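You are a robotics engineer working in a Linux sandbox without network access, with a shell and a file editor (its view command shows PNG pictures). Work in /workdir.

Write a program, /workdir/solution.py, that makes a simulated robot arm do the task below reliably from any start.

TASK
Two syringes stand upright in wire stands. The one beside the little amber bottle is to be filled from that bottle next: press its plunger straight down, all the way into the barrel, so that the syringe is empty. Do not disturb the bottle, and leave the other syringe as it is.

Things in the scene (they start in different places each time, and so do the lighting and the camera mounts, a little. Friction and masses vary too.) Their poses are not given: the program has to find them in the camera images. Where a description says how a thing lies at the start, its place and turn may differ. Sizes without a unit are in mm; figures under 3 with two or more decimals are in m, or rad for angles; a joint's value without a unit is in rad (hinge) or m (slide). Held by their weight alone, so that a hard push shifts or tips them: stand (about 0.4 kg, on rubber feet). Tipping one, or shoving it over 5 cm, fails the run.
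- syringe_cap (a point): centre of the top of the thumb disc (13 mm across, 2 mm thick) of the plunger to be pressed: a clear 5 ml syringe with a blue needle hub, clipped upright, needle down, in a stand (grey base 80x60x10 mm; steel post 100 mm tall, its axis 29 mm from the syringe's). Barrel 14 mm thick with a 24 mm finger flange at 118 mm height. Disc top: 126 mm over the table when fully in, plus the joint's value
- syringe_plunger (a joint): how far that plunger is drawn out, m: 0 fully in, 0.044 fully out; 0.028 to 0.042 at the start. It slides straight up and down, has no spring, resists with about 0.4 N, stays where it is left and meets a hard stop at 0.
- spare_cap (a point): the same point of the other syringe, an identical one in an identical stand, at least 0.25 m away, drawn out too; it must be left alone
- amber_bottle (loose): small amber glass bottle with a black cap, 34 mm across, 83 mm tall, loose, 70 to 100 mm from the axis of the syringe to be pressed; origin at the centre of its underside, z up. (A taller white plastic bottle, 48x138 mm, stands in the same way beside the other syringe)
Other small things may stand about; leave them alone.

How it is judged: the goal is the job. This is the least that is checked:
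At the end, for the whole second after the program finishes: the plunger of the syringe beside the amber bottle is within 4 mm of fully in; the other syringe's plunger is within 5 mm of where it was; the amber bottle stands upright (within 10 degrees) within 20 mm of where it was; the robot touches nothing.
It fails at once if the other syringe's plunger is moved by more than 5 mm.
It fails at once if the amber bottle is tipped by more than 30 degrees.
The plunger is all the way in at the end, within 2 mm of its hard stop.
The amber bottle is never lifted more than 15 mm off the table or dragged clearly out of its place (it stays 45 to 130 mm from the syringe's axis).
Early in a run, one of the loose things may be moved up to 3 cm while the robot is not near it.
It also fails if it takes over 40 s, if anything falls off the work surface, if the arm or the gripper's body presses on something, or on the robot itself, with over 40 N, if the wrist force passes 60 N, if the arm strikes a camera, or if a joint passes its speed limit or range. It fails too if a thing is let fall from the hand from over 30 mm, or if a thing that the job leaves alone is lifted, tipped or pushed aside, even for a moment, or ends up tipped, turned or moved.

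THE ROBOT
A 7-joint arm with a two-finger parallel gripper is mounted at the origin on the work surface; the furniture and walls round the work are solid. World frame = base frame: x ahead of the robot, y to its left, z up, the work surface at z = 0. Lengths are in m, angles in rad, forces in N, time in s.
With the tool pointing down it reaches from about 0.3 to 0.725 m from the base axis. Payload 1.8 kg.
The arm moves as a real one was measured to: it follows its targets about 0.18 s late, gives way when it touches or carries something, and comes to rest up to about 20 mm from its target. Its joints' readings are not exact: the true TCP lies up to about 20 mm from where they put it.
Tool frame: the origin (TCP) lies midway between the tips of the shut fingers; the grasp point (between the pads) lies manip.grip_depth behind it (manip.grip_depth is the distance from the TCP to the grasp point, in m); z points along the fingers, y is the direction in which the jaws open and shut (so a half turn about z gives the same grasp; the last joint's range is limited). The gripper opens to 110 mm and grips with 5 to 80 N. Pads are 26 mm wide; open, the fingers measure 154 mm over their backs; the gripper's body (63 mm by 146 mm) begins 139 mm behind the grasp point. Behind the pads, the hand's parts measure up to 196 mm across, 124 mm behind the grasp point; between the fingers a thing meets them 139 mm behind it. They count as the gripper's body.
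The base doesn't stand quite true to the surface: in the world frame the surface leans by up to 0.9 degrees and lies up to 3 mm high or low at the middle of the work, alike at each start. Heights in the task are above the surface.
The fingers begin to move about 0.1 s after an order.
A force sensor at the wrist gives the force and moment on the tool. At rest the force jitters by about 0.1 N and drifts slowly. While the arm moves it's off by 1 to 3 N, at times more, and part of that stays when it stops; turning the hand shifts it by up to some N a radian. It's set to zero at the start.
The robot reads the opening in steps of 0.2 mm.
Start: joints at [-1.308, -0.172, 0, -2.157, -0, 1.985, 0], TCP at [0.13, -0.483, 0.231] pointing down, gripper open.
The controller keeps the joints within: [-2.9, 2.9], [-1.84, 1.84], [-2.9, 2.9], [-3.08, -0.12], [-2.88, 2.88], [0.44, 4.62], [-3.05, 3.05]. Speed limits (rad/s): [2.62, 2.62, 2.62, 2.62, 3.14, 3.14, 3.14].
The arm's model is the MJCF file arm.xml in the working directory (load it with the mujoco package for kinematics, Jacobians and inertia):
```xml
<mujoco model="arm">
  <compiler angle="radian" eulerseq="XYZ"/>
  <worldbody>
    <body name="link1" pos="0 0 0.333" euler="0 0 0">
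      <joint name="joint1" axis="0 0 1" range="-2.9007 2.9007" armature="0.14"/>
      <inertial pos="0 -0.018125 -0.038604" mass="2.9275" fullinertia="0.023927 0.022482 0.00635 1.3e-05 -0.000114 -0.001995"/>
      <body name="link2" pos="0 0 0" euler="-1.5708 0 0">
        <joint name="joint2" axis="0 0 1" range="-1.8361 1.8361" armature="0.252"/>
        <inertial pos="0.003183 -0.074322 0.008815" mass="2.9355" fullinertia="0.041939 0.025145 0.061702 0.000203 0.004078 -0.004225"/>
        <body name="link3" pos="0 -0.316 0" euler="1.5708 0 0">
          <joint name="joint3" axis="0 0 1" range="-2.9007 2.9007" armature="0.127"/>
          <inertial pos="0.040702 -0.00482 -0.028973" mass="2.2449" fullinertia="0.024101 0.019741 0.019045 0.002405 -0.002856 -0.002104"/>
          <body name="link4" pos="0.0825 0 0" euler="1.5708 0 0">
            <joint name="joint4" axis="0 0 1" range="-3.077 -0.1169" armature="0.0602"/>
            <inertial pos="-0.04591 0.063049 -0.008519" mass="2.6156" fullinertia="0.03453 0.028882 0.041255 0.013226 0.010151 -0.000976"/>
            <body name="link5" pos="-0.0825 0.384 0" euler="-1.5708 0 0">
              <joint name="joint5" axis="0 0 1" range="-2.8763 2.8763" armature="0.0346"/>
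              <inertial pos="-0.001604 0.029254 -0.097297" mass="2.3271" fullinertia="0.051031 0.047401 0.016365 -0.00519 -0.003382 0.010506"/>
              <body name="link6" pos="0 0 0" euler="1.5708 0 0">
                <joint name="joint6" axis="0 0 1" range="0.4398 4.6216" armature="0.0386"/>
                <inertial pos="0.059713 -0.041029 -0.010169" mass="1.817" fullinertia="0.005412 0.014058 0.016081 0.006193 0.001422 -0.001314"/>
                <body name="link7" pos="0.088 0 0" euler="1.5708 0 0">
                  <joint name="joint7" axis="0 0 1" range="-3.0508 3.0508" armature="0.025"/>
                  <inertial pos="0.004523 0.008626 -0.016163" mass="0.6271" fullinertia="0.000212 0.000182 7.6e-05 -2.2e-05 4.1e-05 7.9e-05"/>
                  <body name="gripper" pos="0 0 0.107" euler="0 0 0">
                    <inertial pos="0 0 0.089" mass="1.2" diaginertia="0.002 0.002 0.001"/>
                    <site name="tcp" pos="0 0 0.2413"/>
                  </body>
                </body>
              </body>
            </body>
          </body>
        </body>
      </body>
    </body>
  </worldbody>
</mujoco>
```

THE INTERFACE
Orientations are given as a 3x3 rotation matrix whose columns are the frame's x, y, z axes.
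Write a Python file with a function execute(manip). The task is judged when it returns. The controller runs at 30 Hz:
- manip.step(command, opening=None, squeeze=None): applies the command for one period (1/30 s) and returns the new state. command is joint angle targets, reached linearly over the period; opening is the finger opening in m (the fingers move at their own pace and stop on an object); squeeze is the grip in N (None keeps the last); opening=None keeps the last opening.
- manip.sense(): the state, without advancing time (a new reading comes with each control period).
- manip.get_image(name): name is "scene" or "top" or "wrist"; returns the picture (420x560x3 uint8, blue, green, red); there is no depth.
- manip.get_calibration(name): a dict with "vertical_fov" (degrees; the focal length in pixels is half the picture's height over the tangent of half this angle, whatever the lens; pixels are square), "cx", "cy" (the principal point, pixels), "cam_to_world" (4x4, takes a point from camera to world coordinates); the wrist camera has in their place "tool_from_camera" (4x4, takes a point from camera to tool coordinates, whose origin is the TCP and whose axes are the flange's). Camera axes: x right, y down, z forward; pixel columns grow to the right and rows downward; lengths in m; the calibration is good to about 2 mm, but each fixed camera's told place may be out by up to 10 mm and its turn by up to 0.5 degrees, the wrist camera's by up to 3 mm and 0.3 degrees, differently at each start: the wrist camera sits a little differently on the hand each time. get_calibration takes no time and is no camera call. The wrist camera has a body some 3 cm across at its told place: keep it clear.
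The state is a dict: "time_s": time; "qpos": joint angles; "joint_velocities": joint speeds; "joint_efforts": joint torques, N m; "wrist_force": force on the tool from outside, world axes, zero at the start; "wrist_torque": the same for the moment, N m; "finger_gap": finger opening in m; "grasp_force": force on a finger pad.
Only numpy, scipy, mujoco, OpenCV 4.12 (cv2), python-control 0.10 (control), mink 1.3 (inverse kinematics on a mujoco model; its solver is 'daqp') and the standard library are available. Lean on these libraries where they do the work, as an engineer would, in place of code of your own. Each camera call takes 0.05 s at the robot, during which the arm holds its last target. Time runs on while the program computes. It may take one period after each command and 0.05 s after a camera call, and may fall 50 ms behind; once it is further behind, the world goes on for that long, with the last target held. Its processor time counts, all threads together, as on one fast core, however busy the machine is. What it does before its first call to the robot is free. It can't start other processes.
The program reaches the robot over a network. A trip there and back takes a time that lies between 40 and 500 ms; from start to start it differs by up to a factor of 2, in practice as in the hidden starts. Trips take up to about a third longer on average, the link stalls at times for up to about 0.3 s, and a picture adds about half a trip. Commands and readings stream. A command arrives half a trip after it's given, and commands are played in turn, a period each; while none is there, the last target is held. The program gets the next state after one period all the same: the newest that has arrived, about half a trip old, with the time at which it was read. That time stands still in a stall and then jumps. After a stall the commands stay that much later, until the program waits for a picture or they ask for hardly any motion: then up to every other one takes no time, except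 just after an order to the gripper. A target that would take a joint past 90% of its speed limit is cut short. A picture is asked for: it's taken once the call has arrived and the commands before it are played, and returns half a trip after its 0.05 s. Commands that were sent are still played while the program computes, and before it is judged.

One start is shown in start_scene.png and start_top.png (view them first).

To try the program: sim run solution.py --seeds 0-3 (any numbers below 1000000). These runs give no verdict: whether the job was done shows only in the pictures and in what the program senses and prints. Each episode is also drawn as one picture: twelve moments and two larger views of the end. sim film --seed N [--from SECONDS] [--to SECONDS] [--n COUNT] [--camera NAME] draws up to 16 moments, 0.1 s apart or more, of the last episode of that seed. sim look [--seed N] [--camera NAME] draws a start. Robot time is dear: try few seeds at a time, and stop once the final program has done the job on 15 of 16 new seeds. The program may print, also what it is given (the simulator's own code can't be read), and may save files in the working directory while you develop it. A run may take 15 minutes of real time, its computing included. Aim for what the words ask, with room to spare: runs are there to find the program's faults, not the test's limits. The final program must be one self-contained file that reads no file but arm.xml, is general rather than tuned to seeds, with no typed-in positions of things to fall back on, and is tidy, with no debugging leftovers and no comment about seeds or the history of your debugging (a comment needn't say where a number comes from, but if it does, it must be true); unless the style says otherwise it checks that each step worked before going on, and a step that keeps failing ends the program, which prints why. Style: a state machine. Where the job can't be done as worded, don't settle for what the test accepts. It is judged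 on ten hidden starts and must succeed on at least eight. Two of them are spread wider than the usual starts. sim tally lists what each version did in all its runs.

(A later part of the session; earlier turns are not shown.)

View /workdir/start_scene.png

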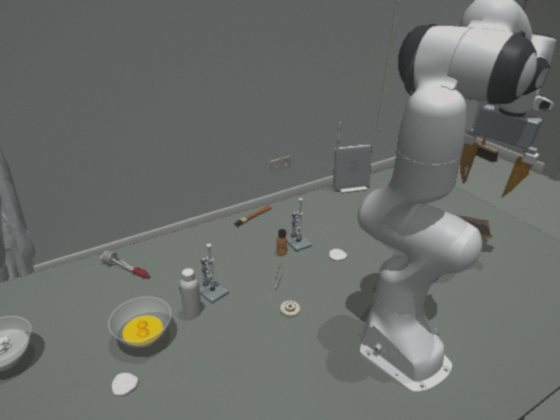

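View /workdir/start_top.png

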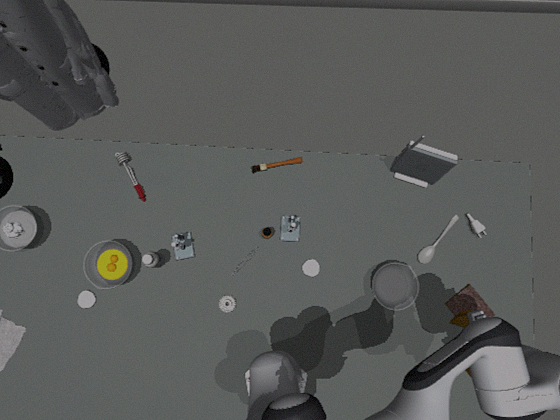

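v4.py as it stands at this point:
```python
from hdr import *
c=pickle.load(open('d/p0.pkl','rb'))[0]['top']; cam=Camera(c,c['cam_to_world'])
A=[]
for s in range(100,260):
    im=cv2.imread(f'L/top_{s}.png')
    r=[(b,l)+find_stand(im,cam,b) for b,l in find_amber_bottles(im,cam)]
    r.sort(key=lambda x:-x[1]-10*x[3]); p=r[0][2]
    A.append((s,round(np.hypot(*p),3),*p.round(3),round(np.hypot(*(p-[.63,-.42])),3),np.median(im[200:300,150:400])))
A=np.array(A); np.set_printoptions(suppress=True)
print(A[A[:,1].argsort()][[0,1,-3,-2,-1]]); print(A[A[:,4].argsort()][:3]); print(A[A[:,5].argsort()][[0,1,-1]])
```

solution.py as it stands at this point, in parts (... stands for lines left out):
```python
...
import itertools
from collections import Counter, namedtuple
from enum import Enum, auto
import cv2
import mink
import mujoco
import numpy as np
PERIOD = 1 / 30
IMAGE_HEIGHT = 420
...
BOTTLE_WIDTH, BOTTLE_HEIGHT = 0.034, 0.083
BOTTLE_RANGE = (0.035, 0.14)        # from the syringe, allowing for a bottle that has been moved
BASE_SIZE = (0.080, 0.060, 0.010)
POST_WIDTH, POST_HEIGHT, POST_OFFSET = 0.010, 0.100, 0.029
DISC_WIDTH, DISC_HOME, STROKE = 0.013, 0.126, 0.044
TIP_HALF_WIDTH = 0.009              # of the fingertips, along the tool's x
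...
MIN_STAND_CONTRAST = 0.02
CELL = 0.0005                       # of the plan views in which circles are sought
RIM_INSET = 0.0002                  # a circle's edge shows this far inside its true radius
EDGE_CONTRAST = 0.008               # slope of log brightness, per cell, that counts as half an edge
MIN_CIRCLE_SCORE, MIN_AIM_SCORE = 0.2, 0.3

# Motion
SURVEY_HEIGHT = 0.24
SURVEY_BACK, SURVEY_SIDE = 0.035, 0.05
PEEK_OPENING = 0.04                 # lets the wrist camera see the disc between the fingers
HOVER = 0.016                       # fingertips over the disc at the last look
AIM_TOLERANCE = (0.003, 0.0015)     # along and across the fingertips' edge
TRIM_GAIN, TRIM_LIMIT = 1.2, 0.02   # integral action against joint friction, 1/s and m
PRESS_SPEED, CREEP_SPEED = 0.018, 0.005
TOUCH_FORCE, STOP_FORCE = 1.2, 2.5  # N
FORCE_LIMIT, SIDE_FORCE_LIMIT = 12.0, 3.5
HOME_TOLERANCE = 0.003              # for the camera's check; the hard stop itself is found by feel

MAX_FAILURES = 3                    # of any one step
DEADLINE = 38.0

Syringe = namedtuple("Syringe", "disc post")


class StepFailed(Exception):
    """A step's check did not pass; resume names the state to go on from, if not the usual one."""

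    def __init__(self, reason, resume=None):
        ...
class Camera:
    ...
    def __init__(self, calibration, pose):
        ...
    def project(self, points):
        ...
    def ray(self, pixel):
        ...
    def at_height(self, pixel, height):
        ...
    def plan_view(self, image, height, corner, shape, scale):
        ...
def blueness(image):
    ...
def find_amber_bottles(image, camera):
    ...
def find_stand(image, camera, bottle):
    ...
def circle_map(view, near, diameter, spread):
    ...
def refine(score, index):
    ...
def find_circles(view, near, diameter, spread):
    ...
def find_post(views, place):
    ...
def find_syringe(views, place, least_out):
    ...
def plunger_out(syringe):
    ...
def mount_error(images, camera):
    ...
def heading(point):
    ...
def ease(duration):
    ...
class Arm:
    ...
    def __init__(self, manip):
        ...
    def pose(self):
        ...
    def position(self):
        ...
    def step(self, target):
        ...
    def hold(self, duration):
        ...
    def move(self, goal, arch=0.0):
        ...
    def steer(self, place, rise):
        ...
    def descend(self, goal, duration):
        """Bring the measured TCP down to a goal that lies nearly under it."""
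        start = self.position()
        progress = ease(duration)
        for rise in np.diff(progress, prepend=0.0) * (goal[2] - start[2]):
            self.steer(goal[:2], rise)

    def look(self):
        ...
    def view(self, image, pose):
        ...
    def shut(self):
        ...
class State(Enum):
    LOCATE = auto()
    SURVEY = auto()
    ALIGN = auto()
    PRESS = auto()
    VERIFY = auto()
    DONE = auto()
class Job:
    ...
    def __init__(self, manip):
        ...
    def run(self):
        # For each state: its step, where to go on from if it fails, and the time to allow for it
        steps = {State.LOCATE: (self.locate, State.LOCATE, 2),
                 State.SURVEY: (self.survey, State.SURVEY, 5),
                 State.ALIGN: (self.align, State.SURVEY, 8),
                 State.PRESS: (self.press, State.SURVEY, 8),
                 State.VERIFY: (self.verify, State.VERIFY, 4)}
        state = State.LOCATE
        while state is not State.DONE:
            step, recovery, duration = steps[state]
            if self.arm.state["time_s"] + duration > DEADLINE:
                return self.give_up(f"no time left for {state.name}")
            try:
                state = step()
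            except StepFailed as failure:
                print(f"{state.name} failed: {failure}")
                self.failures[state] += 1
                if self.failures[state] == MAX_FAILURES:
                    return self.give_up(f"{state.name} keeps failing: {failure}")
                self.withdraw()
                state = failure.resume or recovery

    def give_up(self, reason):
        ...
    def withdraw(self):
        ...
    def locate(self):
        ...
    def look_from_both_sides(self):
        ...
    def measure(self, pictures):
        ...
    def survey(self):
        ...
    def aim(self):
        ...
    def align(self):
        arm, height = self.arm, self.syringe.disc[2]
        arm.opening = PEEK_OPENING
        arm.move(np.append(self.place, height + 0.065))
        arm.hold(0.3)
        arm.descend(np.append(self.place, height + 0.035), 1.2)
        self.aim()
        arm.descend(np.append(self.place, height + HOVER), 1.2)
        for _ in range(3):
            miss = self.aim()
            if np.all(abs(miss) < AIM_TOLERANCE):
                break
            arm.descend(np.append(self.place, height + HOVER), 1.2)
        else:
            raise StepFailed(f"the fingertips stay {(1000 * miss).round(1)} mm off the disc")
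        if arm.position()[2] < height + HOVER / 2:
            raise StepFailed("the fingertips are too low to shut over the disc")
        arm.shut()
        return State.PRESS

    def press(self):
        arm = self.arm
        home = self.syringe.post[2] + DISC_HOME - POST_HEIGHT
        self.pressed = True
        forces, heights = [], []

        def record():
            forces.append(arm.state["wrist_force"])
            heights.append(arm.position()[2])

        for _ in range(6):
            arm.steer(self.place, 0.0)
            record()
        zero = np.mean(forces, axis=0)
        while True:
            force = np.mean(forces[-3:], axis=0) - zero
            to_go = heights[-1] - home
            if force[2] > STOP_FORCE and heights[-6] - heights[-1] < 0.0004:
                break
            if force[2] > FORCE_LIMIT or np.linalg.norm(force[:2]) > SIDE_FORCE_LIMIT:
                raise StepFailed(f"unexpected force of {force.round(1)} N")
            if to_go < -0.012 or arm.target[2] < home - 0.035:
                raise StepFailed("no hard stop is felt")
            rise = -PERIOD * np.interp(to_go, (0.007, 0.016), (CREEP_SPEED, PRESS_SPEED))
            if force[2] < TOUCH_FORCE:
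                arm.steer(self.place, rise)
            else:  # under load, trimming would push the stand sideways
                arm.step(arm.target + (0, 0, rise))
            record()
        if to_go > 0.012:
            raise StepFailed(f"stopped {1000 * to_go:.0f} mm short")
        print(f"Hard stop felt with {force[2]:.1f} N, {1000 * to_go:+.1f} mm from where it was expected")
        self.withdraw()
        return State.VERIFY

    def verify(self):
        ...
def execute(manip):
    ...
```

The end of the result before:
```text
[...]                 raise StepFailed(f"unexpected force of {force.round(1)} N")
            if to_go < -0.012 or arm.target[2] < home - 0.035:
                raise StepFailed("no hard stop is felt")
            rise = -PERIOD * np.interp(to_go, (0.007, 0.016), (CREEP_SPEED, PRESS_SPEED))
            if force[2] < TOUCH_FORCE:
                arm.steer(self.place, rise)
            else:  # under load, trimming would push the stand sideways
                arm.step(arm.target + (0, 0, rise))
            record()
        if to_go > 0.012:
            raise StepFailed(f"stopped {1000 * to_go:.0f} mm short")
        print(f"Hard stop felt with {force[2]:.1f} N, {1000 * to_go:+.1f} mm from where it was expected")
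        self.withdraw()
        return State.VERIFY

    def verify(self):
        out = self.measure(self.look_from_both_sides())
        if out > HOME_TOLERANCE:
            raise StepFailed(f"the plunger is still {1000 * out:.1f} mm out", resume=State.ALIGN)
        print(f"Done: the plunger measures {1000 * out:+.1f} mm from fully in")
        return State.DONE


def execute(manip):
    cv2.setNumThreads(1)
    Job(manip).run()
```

```bash
cd /workdir; python - <<'E'
s=open('solution.py').read()
s=s.replace("(self.align, State.SURVEY, 8)","(self.align, State.SURVEY, 13)")
s=s.replace("""        start = self.position()
        progress = ease(duration)
        for rise in np.diff(progress, prepend=0.0) * (goal[2] - start[2]):""","""        for rise in np.diff(ease(duration), prepend=0.0) * (goal[2] - self.position()[2]):""")
s=s.replace("DEADLINE = 38.0\n","DEADLINE = 38.0                     # s\n")
open('solution.py','w').write(s)
E
sim run solution.py --seeds 5000-5007 | tee f1.txt
```

```text
seed 5000: ran (18.68 s, 0.55 s of it while the program computed)
  peaks (forces smoothed over 0.04 s; joint_speed as a share of its limit): {'wrist_N': 3.74, 'joint_speed': 0.39}
  printed:
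    Syringe at [ 0.524 -0.28 ], plunger 33.0 mm out
    Hard stop felt with 2.5 N, +4.8 mm from where it was expected
    Done: the plunger measures +0.6 mm from fully in
seed 5001: ran (19.07 s, 0.56 s of it while the program computed)
  peaks (forces smoothed over 0.04 s; joint_speed as a share of its limit): {'wrist_N': 3.57, 'joint_speed': 0.42}
  printed:
    Syringe at [ 0.506 -0.178], plunger 40.3 mm out
    Hard stop felt with 2.6 N, +4.7 mm from where it was expected
    Done: the plunger measures +1.8 mm from fully in
seed 5002: ran (22.3 s, 0.54 s of it while the program computed)
  peaks (forces smoothed over 0.04 s; joint_speed as a share of its limit): {'wrist_N': 3.61, 'joint_speed': 0.51}
  printed:
    Syringe at [0.483 0.241], plunger 36.4 mm out
    Hard stop felt with 2.6 N, +1.4 mm from where it was expected
    Done: the plunger measures -4.0 mm from fully in
seed 5003: ran (21.23 s, 0.59 s of it while the program computed)
  peaks (forces smoothed over 0.04 s; joint_speed as a share of its limit): {'wrist_N': 3.83, 'joint_speed': 0.51}
  printed:
    Syringe at [0.429 0.201], plunger 30.3 mm out
    Hard stop felt with 2.6 N, +2.7 mm from where it was expected
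    Done: the plunger measures +0.2 mm from fully in
seed 5004: ran (20.75 s, 0.58 s of it while the program computed)
  peaks (forces smoothed over 0.04 s; joint_speed as a share of its limit): {'wrist_N': 3.91, 'joint_speed': 0.37}
  printed:
    Syringe at [ 0.423 -0.251], plunger 41.2 mm out
    Hard stop felt with 2.5 N, +4.9 mm from where it was expected
    Done: the plunger measures +2.8 mm from fully in
seed 5005: ran (18.37 s, 0.57 s of it while the program computed)
  peaks (forces smoothed over 0.04 s; joint_speed as a share of its limit): {'wrist_N': 5.67, 'joint_speed': 0.42}
  printed:
    Syringe at [ 0.582 -0.22 ], plunger 34.3 mm out
    Hard stop felt with 4.3 N, +8.9 mm from where it was expected
    Done: the plunger measures +2.5 mm from fully in
seed 5006: ran (21.76 s, 0.53 s of it while the program computed)
  peaks (forces smoothed over 0.04 s; joint_speed as a share of its limit): {'wrist_N': 3.61, 'joint_speed': 0.5}
  printed:
    Syringe at [0.418 0.127], plunger 30.3 mm out
    Hard stop felt with 2.5 N, +2.6 mm from where it was expected
    Done: the plunger measures +0.4 mm from fully in
seed 5007: ran (20.39 s, 0.61 s of it while the program computed)
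  peaks (forces smoothed over 0.04 s; joint_speed as a share of its limit): {'wrist_N': 4.79, 'joint_speed': 0.35}
  printed:
    Syringe at [ 0.397 -0.259], plunger 42.6 mm out
    Hard stop felt with 4.4 N, +4.2 mm from where it was expected
    Done: the plunger measures +1.9 mm from fully in
seed 5000 drawn, picture: /workdir/pics/film_23_5000.png
seed 5001 drawn, picture: /workdir/pics/film_23_5001.png
seed 5002 drawn, picture: /workdir/pics/film_23_5002.png
seed 5003 drawn, picture: /workdir/pics/film_23_5003.png
seed 5004 drawn, picture: /workdir/pics/film_23_5004.png
seed 5005 drawn, picture: /workdir/pics/film_23_5005.png
seed 5006 drawn, picture: /workdir/pics/film_23_5006.png
seed 5007 drawn, picture: /workdir/pics/film_23_5007.png
8 run
```

```bash
cd /workdir; cat solution.py rec.py > dev.py; echo "STOP_FORCE=9.0; FORCE_LIMIT=15; SIDE_FORCE_LIMIT=6" >> dev.py; sim run dev.py --seeds 5004-5005 | tee out.txt; cat > hs.py <<'E'
import pickle,glob,numpy as np,p1
for f in sorted(glob.glob('d/r_*.pkl')):
    cal,log,shots,place,syr=pickle.load(open(f,'rb'))
    P=np.array([p1.fk(l[1]['qpos'])[:3,3] for l in log]); F=np.array([l[1]['wrist_force'][2] for l in log]); low=P[:,2]<.14
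    print(f,place.round(2),[(th,round(1000*P[np.argmax(low&(F>th)),2],2)) for th in (2.5,4,6,9) if (low&(F>th)).any()])
E
python hs.py; python ev2.py $(grep -o 'r_[0-9]*' out.txt | cut -c3-)
```

View /workdir/pics/film_23_5005.png

```text
seed 5004: ran (38.22 s, 1.01 s of it while the program computed)
  peaks (forces smoothed over 0.04 s; joint_speed as a share of its limit): {'wrist_N': 10.4, 'joint_speed': 0.37}
  printed:
      mount [-0.3 -2.3  0. ]
    Syringe at [ 0.423 -0.251], plunger 41.2 mm out
      aim t 6.9 [-4.4  1.6] clear 40.0
      aim t 8.8 [-0.5  2.3] clear 16.3
      aim t 10.6 [-0.2  0.3] clear 16.0
    Hard stop felt with 9.0 N, +4.2 mm from where it was expected
    VERIFY failed: the plunger is still 3.0 mm out
      aim t 24.2 [-3.3  2.4] clear 41.8
      aim t 26.0 [-0.8  3.1] clear 16.9
      aim t 27.9 [-0.1  0.3] clear 15.7
    Hard stop felt with 9.1 N, +3.1 mm from where it was expected
    VERIFY failed: the plunger is still 3.1 mm out
    Giving up: no time left for ALIGN
       d/r_312171.pkl
seed 5005: ran (19.56 s, 0.62 s of it while the program computed)
  peaks (forces smoothed over 0.04 s; joint_speed as a share of its limit): {'wrist_N': 11.3, 'joint_speed': 0.43}
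  printed:
      mount [-3.1 -2.3  0. ]
    Syringe at [ 0.582 -0.22 ], plunger 34.3 mm out
      aim t 7.1 [-4.1  2.8] clear 39.0
      aim t 9.0 [-2.3  1.1] clear 17.1
    Hard stop felt with 9.0 N, +8.4 mm from where it was expected
    Done: the plunger measures +2.6 mm from fully in
       d/r_299862.pkl
seed 5004 drawn, picture: /workdir/pics/film_25_5004.png
seed 5005 drawn, picture: /workdir/pics/film_25_5005.png
2 run
d/r_291680.pkl [ 0.63 -0.17] [(2.5, np.float64(129.56))]
d/r_299257.pkl [ 0.39 -0.18] [(2.5, np.float64(128.9)), (4, np.float64(128.83))]
d/r_299862.pkl [ 0.58 -0.22] [(2.5, np.float64(129.23)), (4, np.float64(129.23)), (6, np.float64(129.05)), (9, np.float64(128.69))]
d/r_301149.pkl [0.65 0.28] [(2.5, np.float64(130.95)), (4, np.float64(130.72))]
d/r_305348.pkl [ 0.36 -0.24] [(2.5, np.float64(129.05))]
d/r_311901.pkl [ 0.58 -0.32] [(2.5, np.float64(129.63)), (4, np.float64(129.44))]
d/r_312171.pkl [ 0.42 -0.25] [(2.5, np.float64(129.13)), (4, np.float64(128.95)), (6, np.float64(128.75)), (9, np.float64(128.42))]
d/r_313868.pkl [0.52 0.15] [(2.5, np.float64(129.83))]
d/r_324307.pkl [0.41 0.26] [(2.5, np.float64(130.28))]
d/r_328616.pkl [ 0.48 -0.17] [(2.5, np.float64(129.03)), (4, np.float64(128.84))]
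d/r_330296.pkl [0.56 0.22] [(2.5, np.float64(130.24))]
312171 [-0.3 -2.3  0. ]
   [ 452.6 -256.3   98.5] [-29.2   5.3  68.2] OUT 42.2 miss [-1.1  0.6  0. ] disc [0.61, 0.51] post [0.73, 0.7] [0.71, 0.33, 0.31] 0.44
   [ 452.1 -255.4   99.4] [-29.2   4.   29. ] OUT 3.0 miss [-1.4  0.7  0.1] disc [0.55, 0.55] post [0.75, 0.7] [0.7, 0.36, 0.28] 0.31
   [ 452.3 -255.4   99.6] [-29.    4.   29.1] OUT 3.1 miss [-1.5  0.8 -0. ] disc [0.61, 0.55] post [0.72, 0.71] [0.7, 0.36, 0.3] 0.32
299862 [-3.1 -2.3  0. ]
   [ 612.3 -222.7   95.3] [-30.2   2.4  60.8] OUT 34.8 miss [-0.5  0.2 -0. ] disc [0.48, 0.58] post [0.69, 0.68] [0.71, 0.3, 0.27] 0.3
   [ 611.3 -221.5   99.7] [-29.6   1.2  28.6] OUT 2.6 miss [-1.3  0.4  0. ] disc [0.49, 0.42] post [0.73, 0.7] [0.71, 0.33, 0.31] 0.31
```

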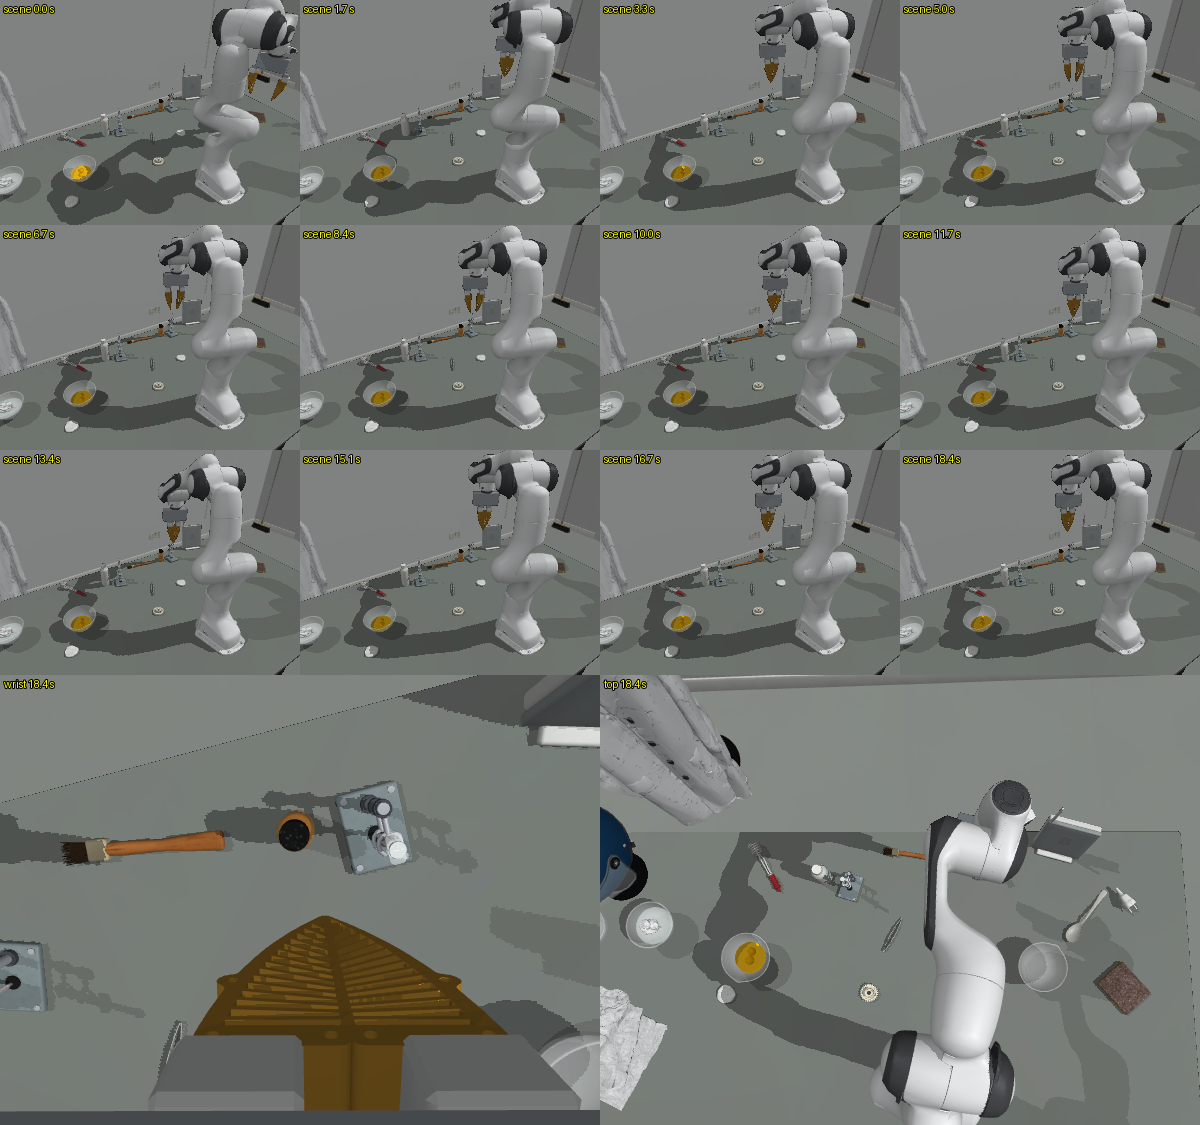

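```bash
cd /workdir; python - <<'E'
s=open('solution.py').read()
for a,b in (("HOME_TOLERANCE = 0.003 ","HOME_TOLERANCE = 0.004 "),("HOVER = 0.016","HOVER = 0.019"),("(0.007, 0.016)","(0.009, 0.018)"),
 ("if to_go > 0.012:","if to_go > HEIGHT_TOLERANCE:"),("if to_go < -0.012 or","if to_go < -HEIGHT_TOLERANCE or"),
 ("HOME_TOLERANCE = ","HEIGHT_TOLERANCE = 0.014            # between where the hard stop is felt and where the camera puts it\nHOME_TOLERANCE = "),
 ("height + 0.035), 1.2","height + 2 * HOVER), 1.2"),("height + HOVER / 2:","height + 0.6 * HOVER:")):
    assert s.count(a)==1,a
    s=s.replace(a,b)
open('solution.py','w').write(s)
E
sim run solution.py --seeds 6000-6007 | tee f2.txt
```

```text
seed 6000: ran (21.18 s, 0.47 s of it while the program computed)
  peaks (forces smoothed over 0.04 s; joint_speed as a share of its limit): {'wrist_N': 4.68, 'joint_speed': 0.35}
  printed:
    Syringe at [ 0.364 -0.226], plunger 31.0 mm out
    Hard stop felt with 2.6 N, +4.6 mm from where it was expected
    Done: the plunger measures +2.1 mm from fully in
seed 6001: ran (19.92 s, 0.56 s of it while the program computed)
  peaks (forces smoothed over 0.04 s; joint_speed as a share of its limit): {'wrist_N': 4.13, 'joint_speed': 0.34}
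  printed:
    Syringe at [ 0.485 -0.36 ], plunger 43.2 mm out
    Hard stop felt with 2.5 N, +3.5 mm from where it was expected
    Done: the plunger measures +2.0 mm from fully in
seed 6002: ran (20.02 s, 0.52 s of it while the program computed)
  peaks (forces smoothed over 0.04 s; joint_speed as a share of its limit): {'wrist_N': 3.73, 'joint_speed': 0.48}
  printed:
    Syringe at [0.504 0.062], plunger 34.8 mm out
    Hard stop felt with 2.5 N, +3.2 mm from where it was expected
    Done: the plunger measures +2.0 mm from fully in
seed 6003: ran (21.41 s, 0.48 s of it while the program computed)
  peaks (forces smoothed over 0.04 s; joint_speed as a share of its limit): {'wrist_N': 3.56, 'joint_speed': 0.44}
  printed:
    Syringe at [ 0.61  -0.112], plunger 36.7 mm out
    Hard stop felt with 2.5 N, +3.2 mm from where it was expected
    Done: the plunger measures +0.5 mm from fully in
seed 6004: ran (19.88 s, 0.52 s of it while the program computed)
  peaks (forces smoothed over 0.04 s; joint_speed as a share of its limit): {'wrist_N': 3.29, 'joint_speed': 0.36}
  printed:
    Syringe at [ 0.478 -0.316], plunger 44.8 mm out
    Hard stop felt with 2.5 N, +1.8 mm from where it was expected
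    Done: the plunger measures +1.0 mm from fully in
seed 6005: ran (21.35 s, 0.56 s of it while the program computed)
  peaks (forces smoothed over 0.04 s; joint_speed as a share of its limit): {'wrist_N': 3.52, 'joint_speed': 0.5}
  printed:
    Syringe at [0.623 0.176], plunger 28.5 mm out
    Hard stop felt with 2.5 N, +2.0 mm from where it was expected
    Done: the plunger measures +0.1 mm from fully in
seed 6006: ran (19.88 s, 0.55 s of it while the program computed)
  peaks (forces smoothed over 0.04 s; joint_speed as a share of its limit): {'wrist_N': 3.03, 'joint_speed': 0.37}
  printed:
    Syringe at [ 0.456 -0.287], plunger 41.1 mm out
    Hard stop felt with 2.6 N, +0.9 mm from where it was expected
    Done: the plunger measures +2.2 mm from fully in
seed 6007: ran (20.12 s, 0.51 s of it while the program computed)
  peaks (forces smoothed over 0.04 s; joint_speed as a share of its limit): {'wrist_N': 3.35, 'joint_speed': 0.51}
  printed:
    Syringe at [0.484 0.224], plunger 32.5 mm out
    Hard stop felt with 2.6 N, +1.4 mm from where it was expected
    Done: the plunger measures -0.2 mm from fully in
seed 6000 drawn, picture: /workdir/pics/film_33_6000.png
seed 6001 drawn, picture: /workdir/pics/film_33_6001.png
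seed 6002 drawn, picture: /workdir/pics/film_33_6002.png
seed 6003 drawn, picture: /workdir/pics/film_33_6003.png
seed 6004 drawn, picture: /workdir/pics/film_33_6004.png
seed 6005 drawn, picture: /workdir/pics/film_33_6005.png
seed 6006 drawn, picture: /workdir/pics/film_33_6006.png
seed 6007 drawn, picture: /workdir/pics/film_33_6007.png
8 run
```

```bash
cd /workdir; sim run solution.py --seeds 6008-6015 | tee f3.txt; python - <<'E'
import cv2,glob,numpy as np
o=[];t=[]
for s in range(6000,6016):
    im=cv2.imread(glob.glob(f'pics/film_*_{s}.png')[0])
    a=im[675+40:675+260,160:480].copy(); a=cv2.resize(a,None,fx=1.4,fy=1.4); cv2.putText(a,str(s),(5,20),0,0.7,(0,255,255),2); o.append(a)
cv2.imwrite('m_t.png',np.vstack([np.hstack(o[i:i+4]) for i in range(0,16,4)]))
E
for s in $(seq 6000 6015); do f=$(sim look --seed $s --camera top | awk '{print $2}'); mv $f L/top_$s.png; done
python - <<'E'
import cv2,glob,numpy as np
o=[]
for s in range(6000,6016):
    e=cv2.resize(cv2.imread(glob.glob(f'pics/film_*_{s}.png')[0])[675:,600:],(560,420),interpolation=cv2.INTER_AREA); b=cv2.convertScaleAbs(cv2.imread(f'L/top_{s}.png'),alpha=1.2)
    a=np.vstack([b[130:320,70:490],e[130:320,70:490]]).copy(); cv2.putText(a,str(s),(5,20),0,0.6,(0,255,255),2); o.append(cv2.copyMakeBorder(a,2,2,2,2,0))
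cv2.imwrite('m_s.png',np.vstack([np.hstack(o[i:i+4]) for i in range(0,16,4)]))
E
sim tally
```

View /workdir/m_t.png

View /workdir/m_s.png

```text
seed 6008: ran (20.02 s, 0.53 s of it while the program computed)
  peaks (forces smoothed over 0.04 s; joint_speed as a share of its limit): {'wrist_N': 3.63, 'joint_speed': 0.4}
  printed:
    Syringe at [ 0.627 -0.266], plunger 40.7 mm out
    Hard stop felt with 2.5 N, +1.5 mm from where it was expected
    Done: the plunger measures +1.8 mm from fully in
seed 6009: ran (20.28 s, 0.5 s of it while the program computed)
  peaks (forces smoothed over 0.04 s; joint_speed as a share of its limit): {'wrist_N': 3.58, 'joint_speed': 0.51}
  printed:
    Syringe at [0.466 0.168], plunger 34.3 mm out
    Hard stop felt with 2.6 N, +1.7 mm from where it was expected
    Done: the plunger measures +0.0 mm from fully in
seed 6010: ran (21.45 s, 0.51 s of it while the program computed)
  peaks (forces smoothed over 0.04 s; joint_speed as a share of its limit): {'wrist_N': 3.59, 'joint_speed': 0.5}
  printed:
    Syringe at [0.616 0.144], plunger 31.5 mm out
    Hard stop felt with 2.5 N, +3.0 mm from where it was expected
    Done: the plunger measures -0.4 mm from fully in
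seed 6011: ran (22.39 s, 0.53 s of it while the program computed)
  peaks (forces smoothed over 0.04 s; joint_speed as a share of its limit): {'wrist_N': 3.82, 'joint_speed': 0.51}
  printed:
    Syringe at [0.423 0.21 ], plunger 32.6 mm out
    Hard stop felt with 2.6 N, +2.1 mm from where it was expected
    Done: the plunger measures -1.4 mm from fully in
seed 6012: ran (19.87 s, 0.57 s of it while the program computed)
  peaks (forces smoothed over 0.04 s; joint_speed as a share of its limit): {'wrist_N': 3.77, 'joint_speed': 0.42}
  printed:
    Syringe at [ 0.54  -0.164], plunger 38.7 mm out
    Hard stop felt with 2.5 N, +3.7 mm from where it was expected
    Done: the plunger measures +2.6 mm from fully in
seed 6013: ran (20.72 s, 0.56 s of it while the program computed)
  peaks (forces smoothed over 0.04 s; joint_speed as a share of its limit): {'wrist_N': 3.45, 'joint_speed': 0.35}
  printed:
    Syringe at [ 0.426 -0.282], plunger 33.4 mm out
    Hard stop felt with 2.6 N, +3.1 mm from where it was expected
    Done: the plunger measures +1.4 mm from fully in
seed 6014: ran (19.04 s, 0.55 s of it while the program computed)
  peaks (forces smoothed over 0.04 s; joint_speed as a share of its limit): {'wrist_N': 3.98, 'joint_speed': 0.37}
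  printed:
    Syringe at [ 0.488 -0.326], plunger 38.6 mm out
    Hard stop felt with 2.5 N, +4.1 mm from where it was expected
    Done: the plunger measures +1.8 mm from fully in
seed 6015: ran (21.5 s, 0.63 s of it while the program computed)
  peaks (forces smoothed over 0.04 s; joint_speed as a share of its limit): {'wrist_N': 3.4, 'joint_speed': 0.51}
  printed:
    Syringe at [0.609 0.313], plunger 39.6 mm out
    Hard stop felt with 2.6 N, -0.7 mm from where it was expected
    Done: the plunger measures +0.1 mm from fully in
seed 6008 drawn, picture: /workdir/pics/film_41_6008.png
seed 6009 drawn, picture: /workdir/pics/film_41_6009.png
seed 6010 drawn, picture: /workdir/pics/film_41_6010.png
seed 6011 drawn, picture: /workdir/pics/film_41_6011.png
seed 6012 drawn, picture: /workdir/pics/film_41_6012.png
seed 6013 drawn, picture: /workdir/pics/film_41_6013.png
seed 6014 drawn, picture: /workdir/pics/film_41_6014.png
seed 6015 drawn, picture: /workdir/pics/film_41_6015.png
8 run
version 1, p0.py: 1 runs, on seeds 2; peak wrist force 0 N, highest fall 0 mm, largest shift of a thing to be left alone 0 mm
version 2, p1.py: 2 runs, on seeds 2-3; peak wrist force 2 N, highest fall 0 mm, largest shift of a thing to be left alone 0 mm
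version 3, dev.py: 2 runs, on seeds 2-3; peak wrist force 5 N, highest fall 0 mm, largest shift of a thing to be left alone 0 mm
version 4, dev.py: 5 runs, on seeds 2,106,110,160,252; peak wrist force 6 N, highest fall 0 mm, largest shift of a thing to be left alone 0 mm
version 5, dev.py: 5 runs, on seeds 106,109,146,252,274; peak wrist force 7 N, highest fall 0 mm, largest shift of a thing to be left alone 0 mm
version 6, solution.py: 8 runs, on seeds 5000-5007; peak wrist force 6 N, highest fall 0 mm, largest shift of a thing to be left alone 0 mm
version 7, dev.py: 2 runs, on seeds 5004-5005; peak wrist force 11 N, highest fall 0 mm, largest shift of a thing to be left alone 0 mm
version 8, solution.py as it stands: 16 runs, on seeds 6000-6015; peak wrist force 5 N, highest fall 0 mm, largest shift of a thing to be left alone 0 mm
```

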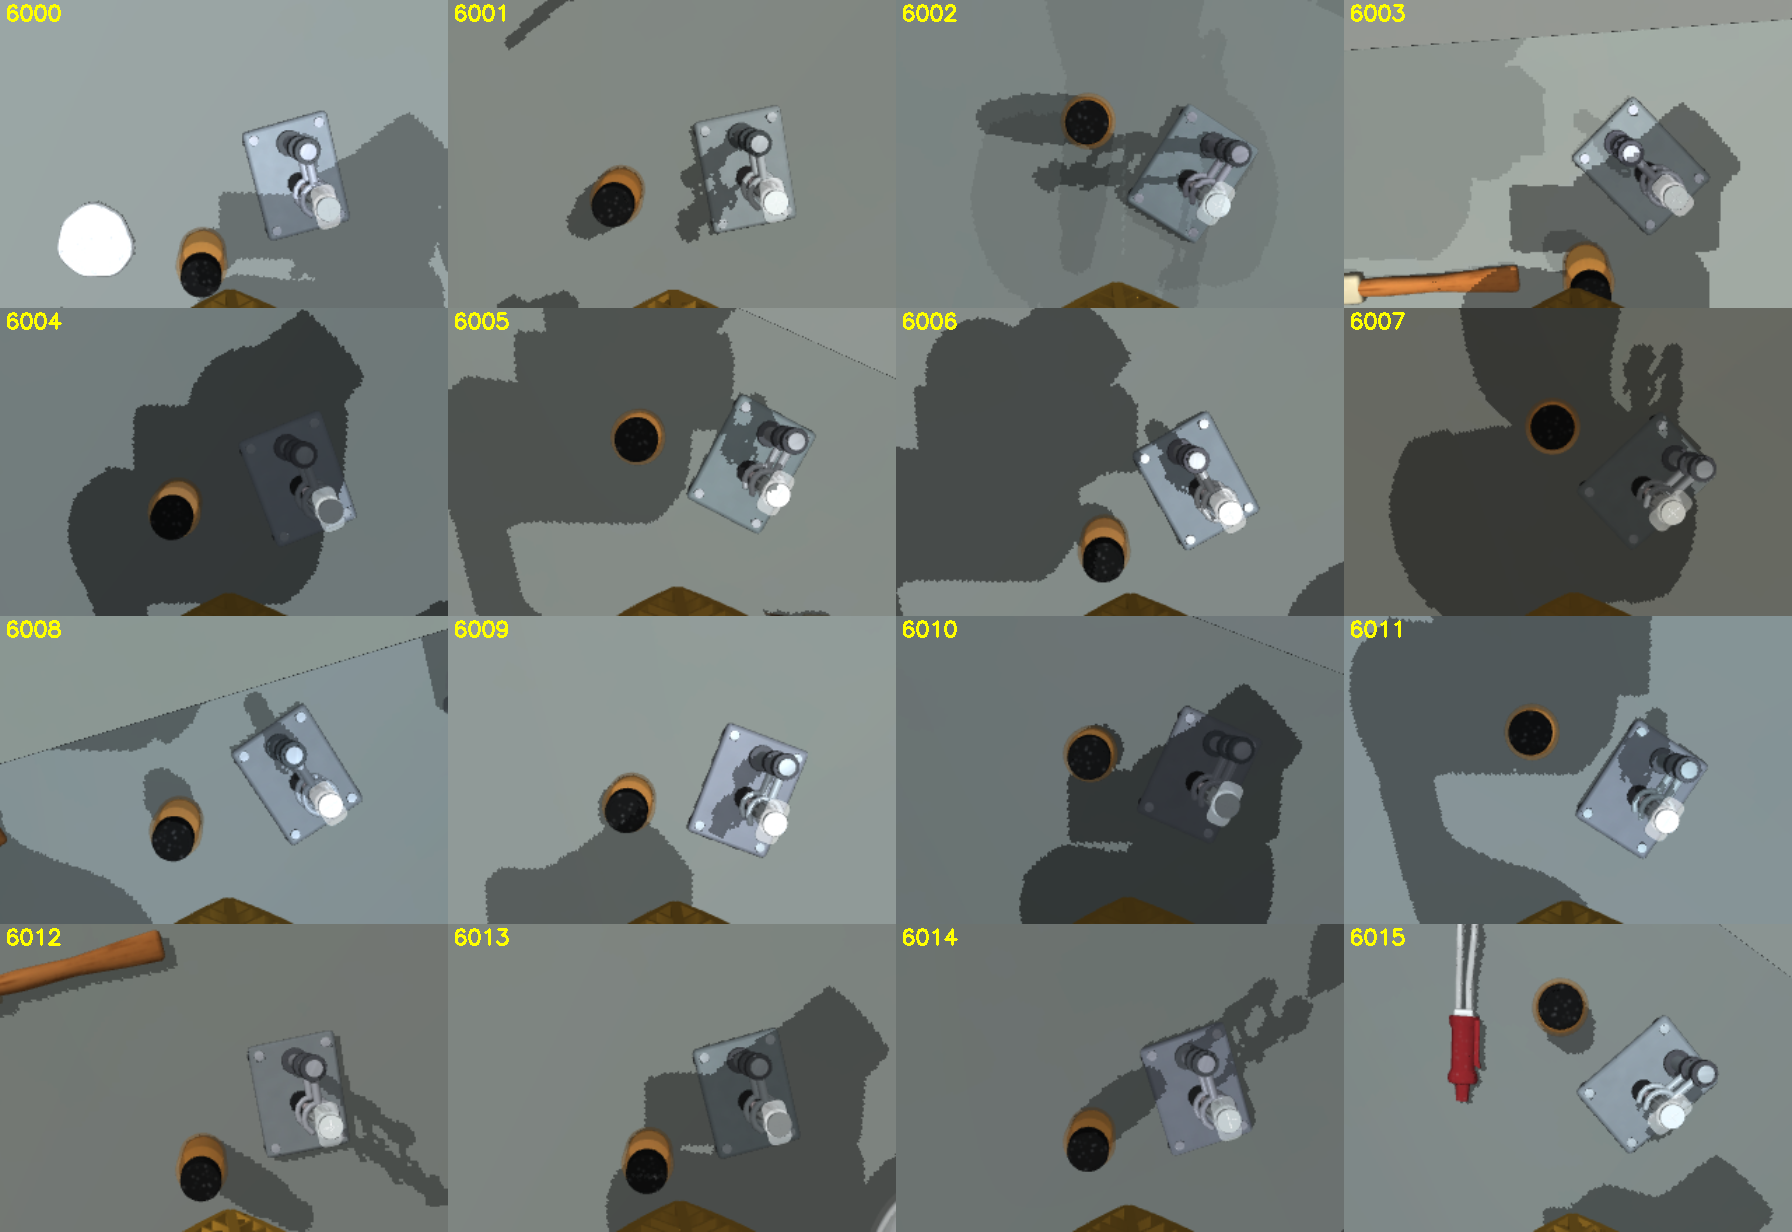

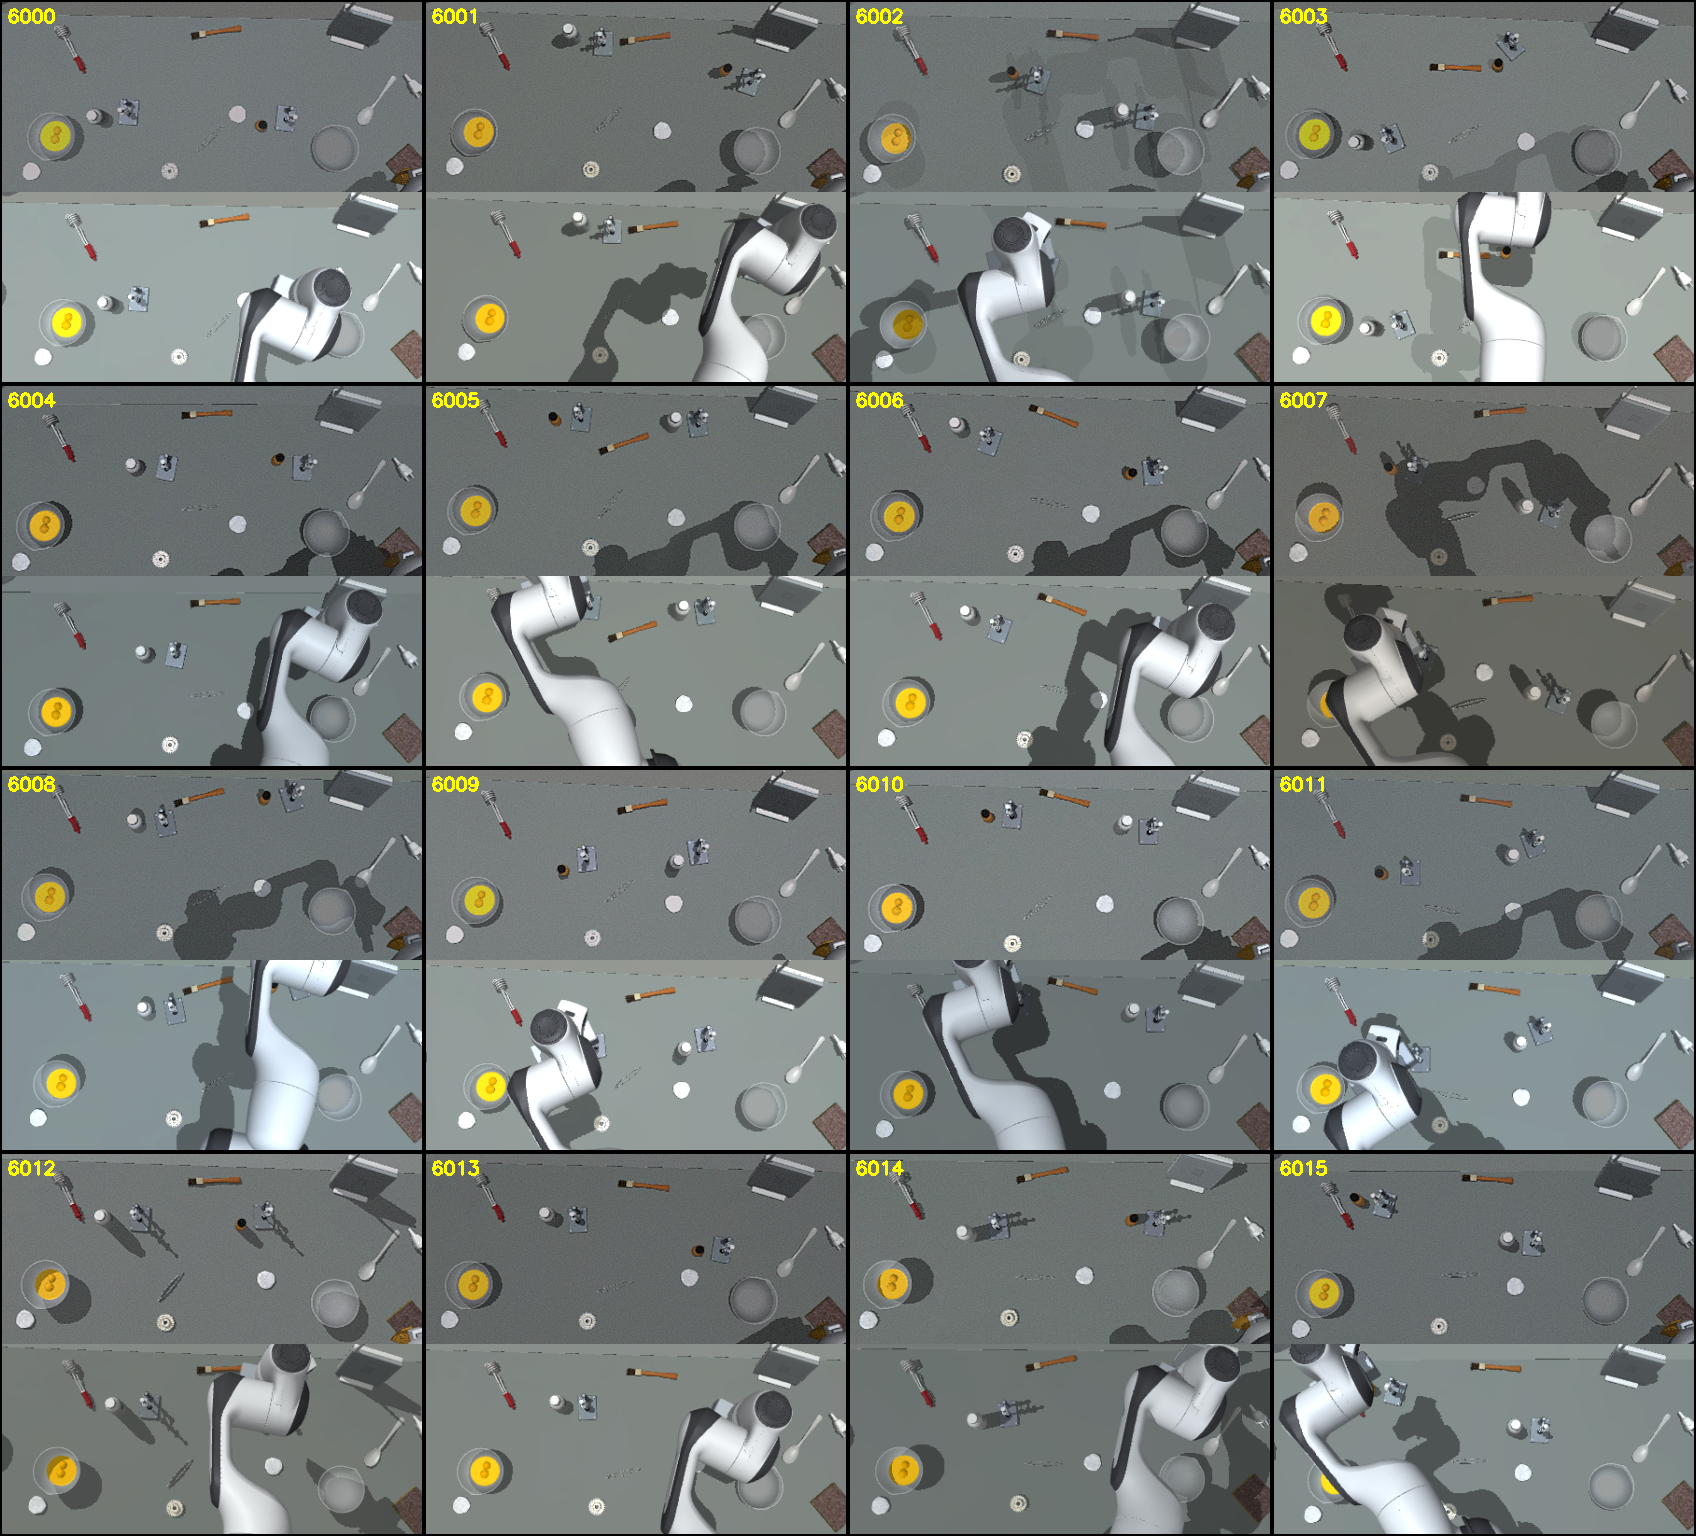

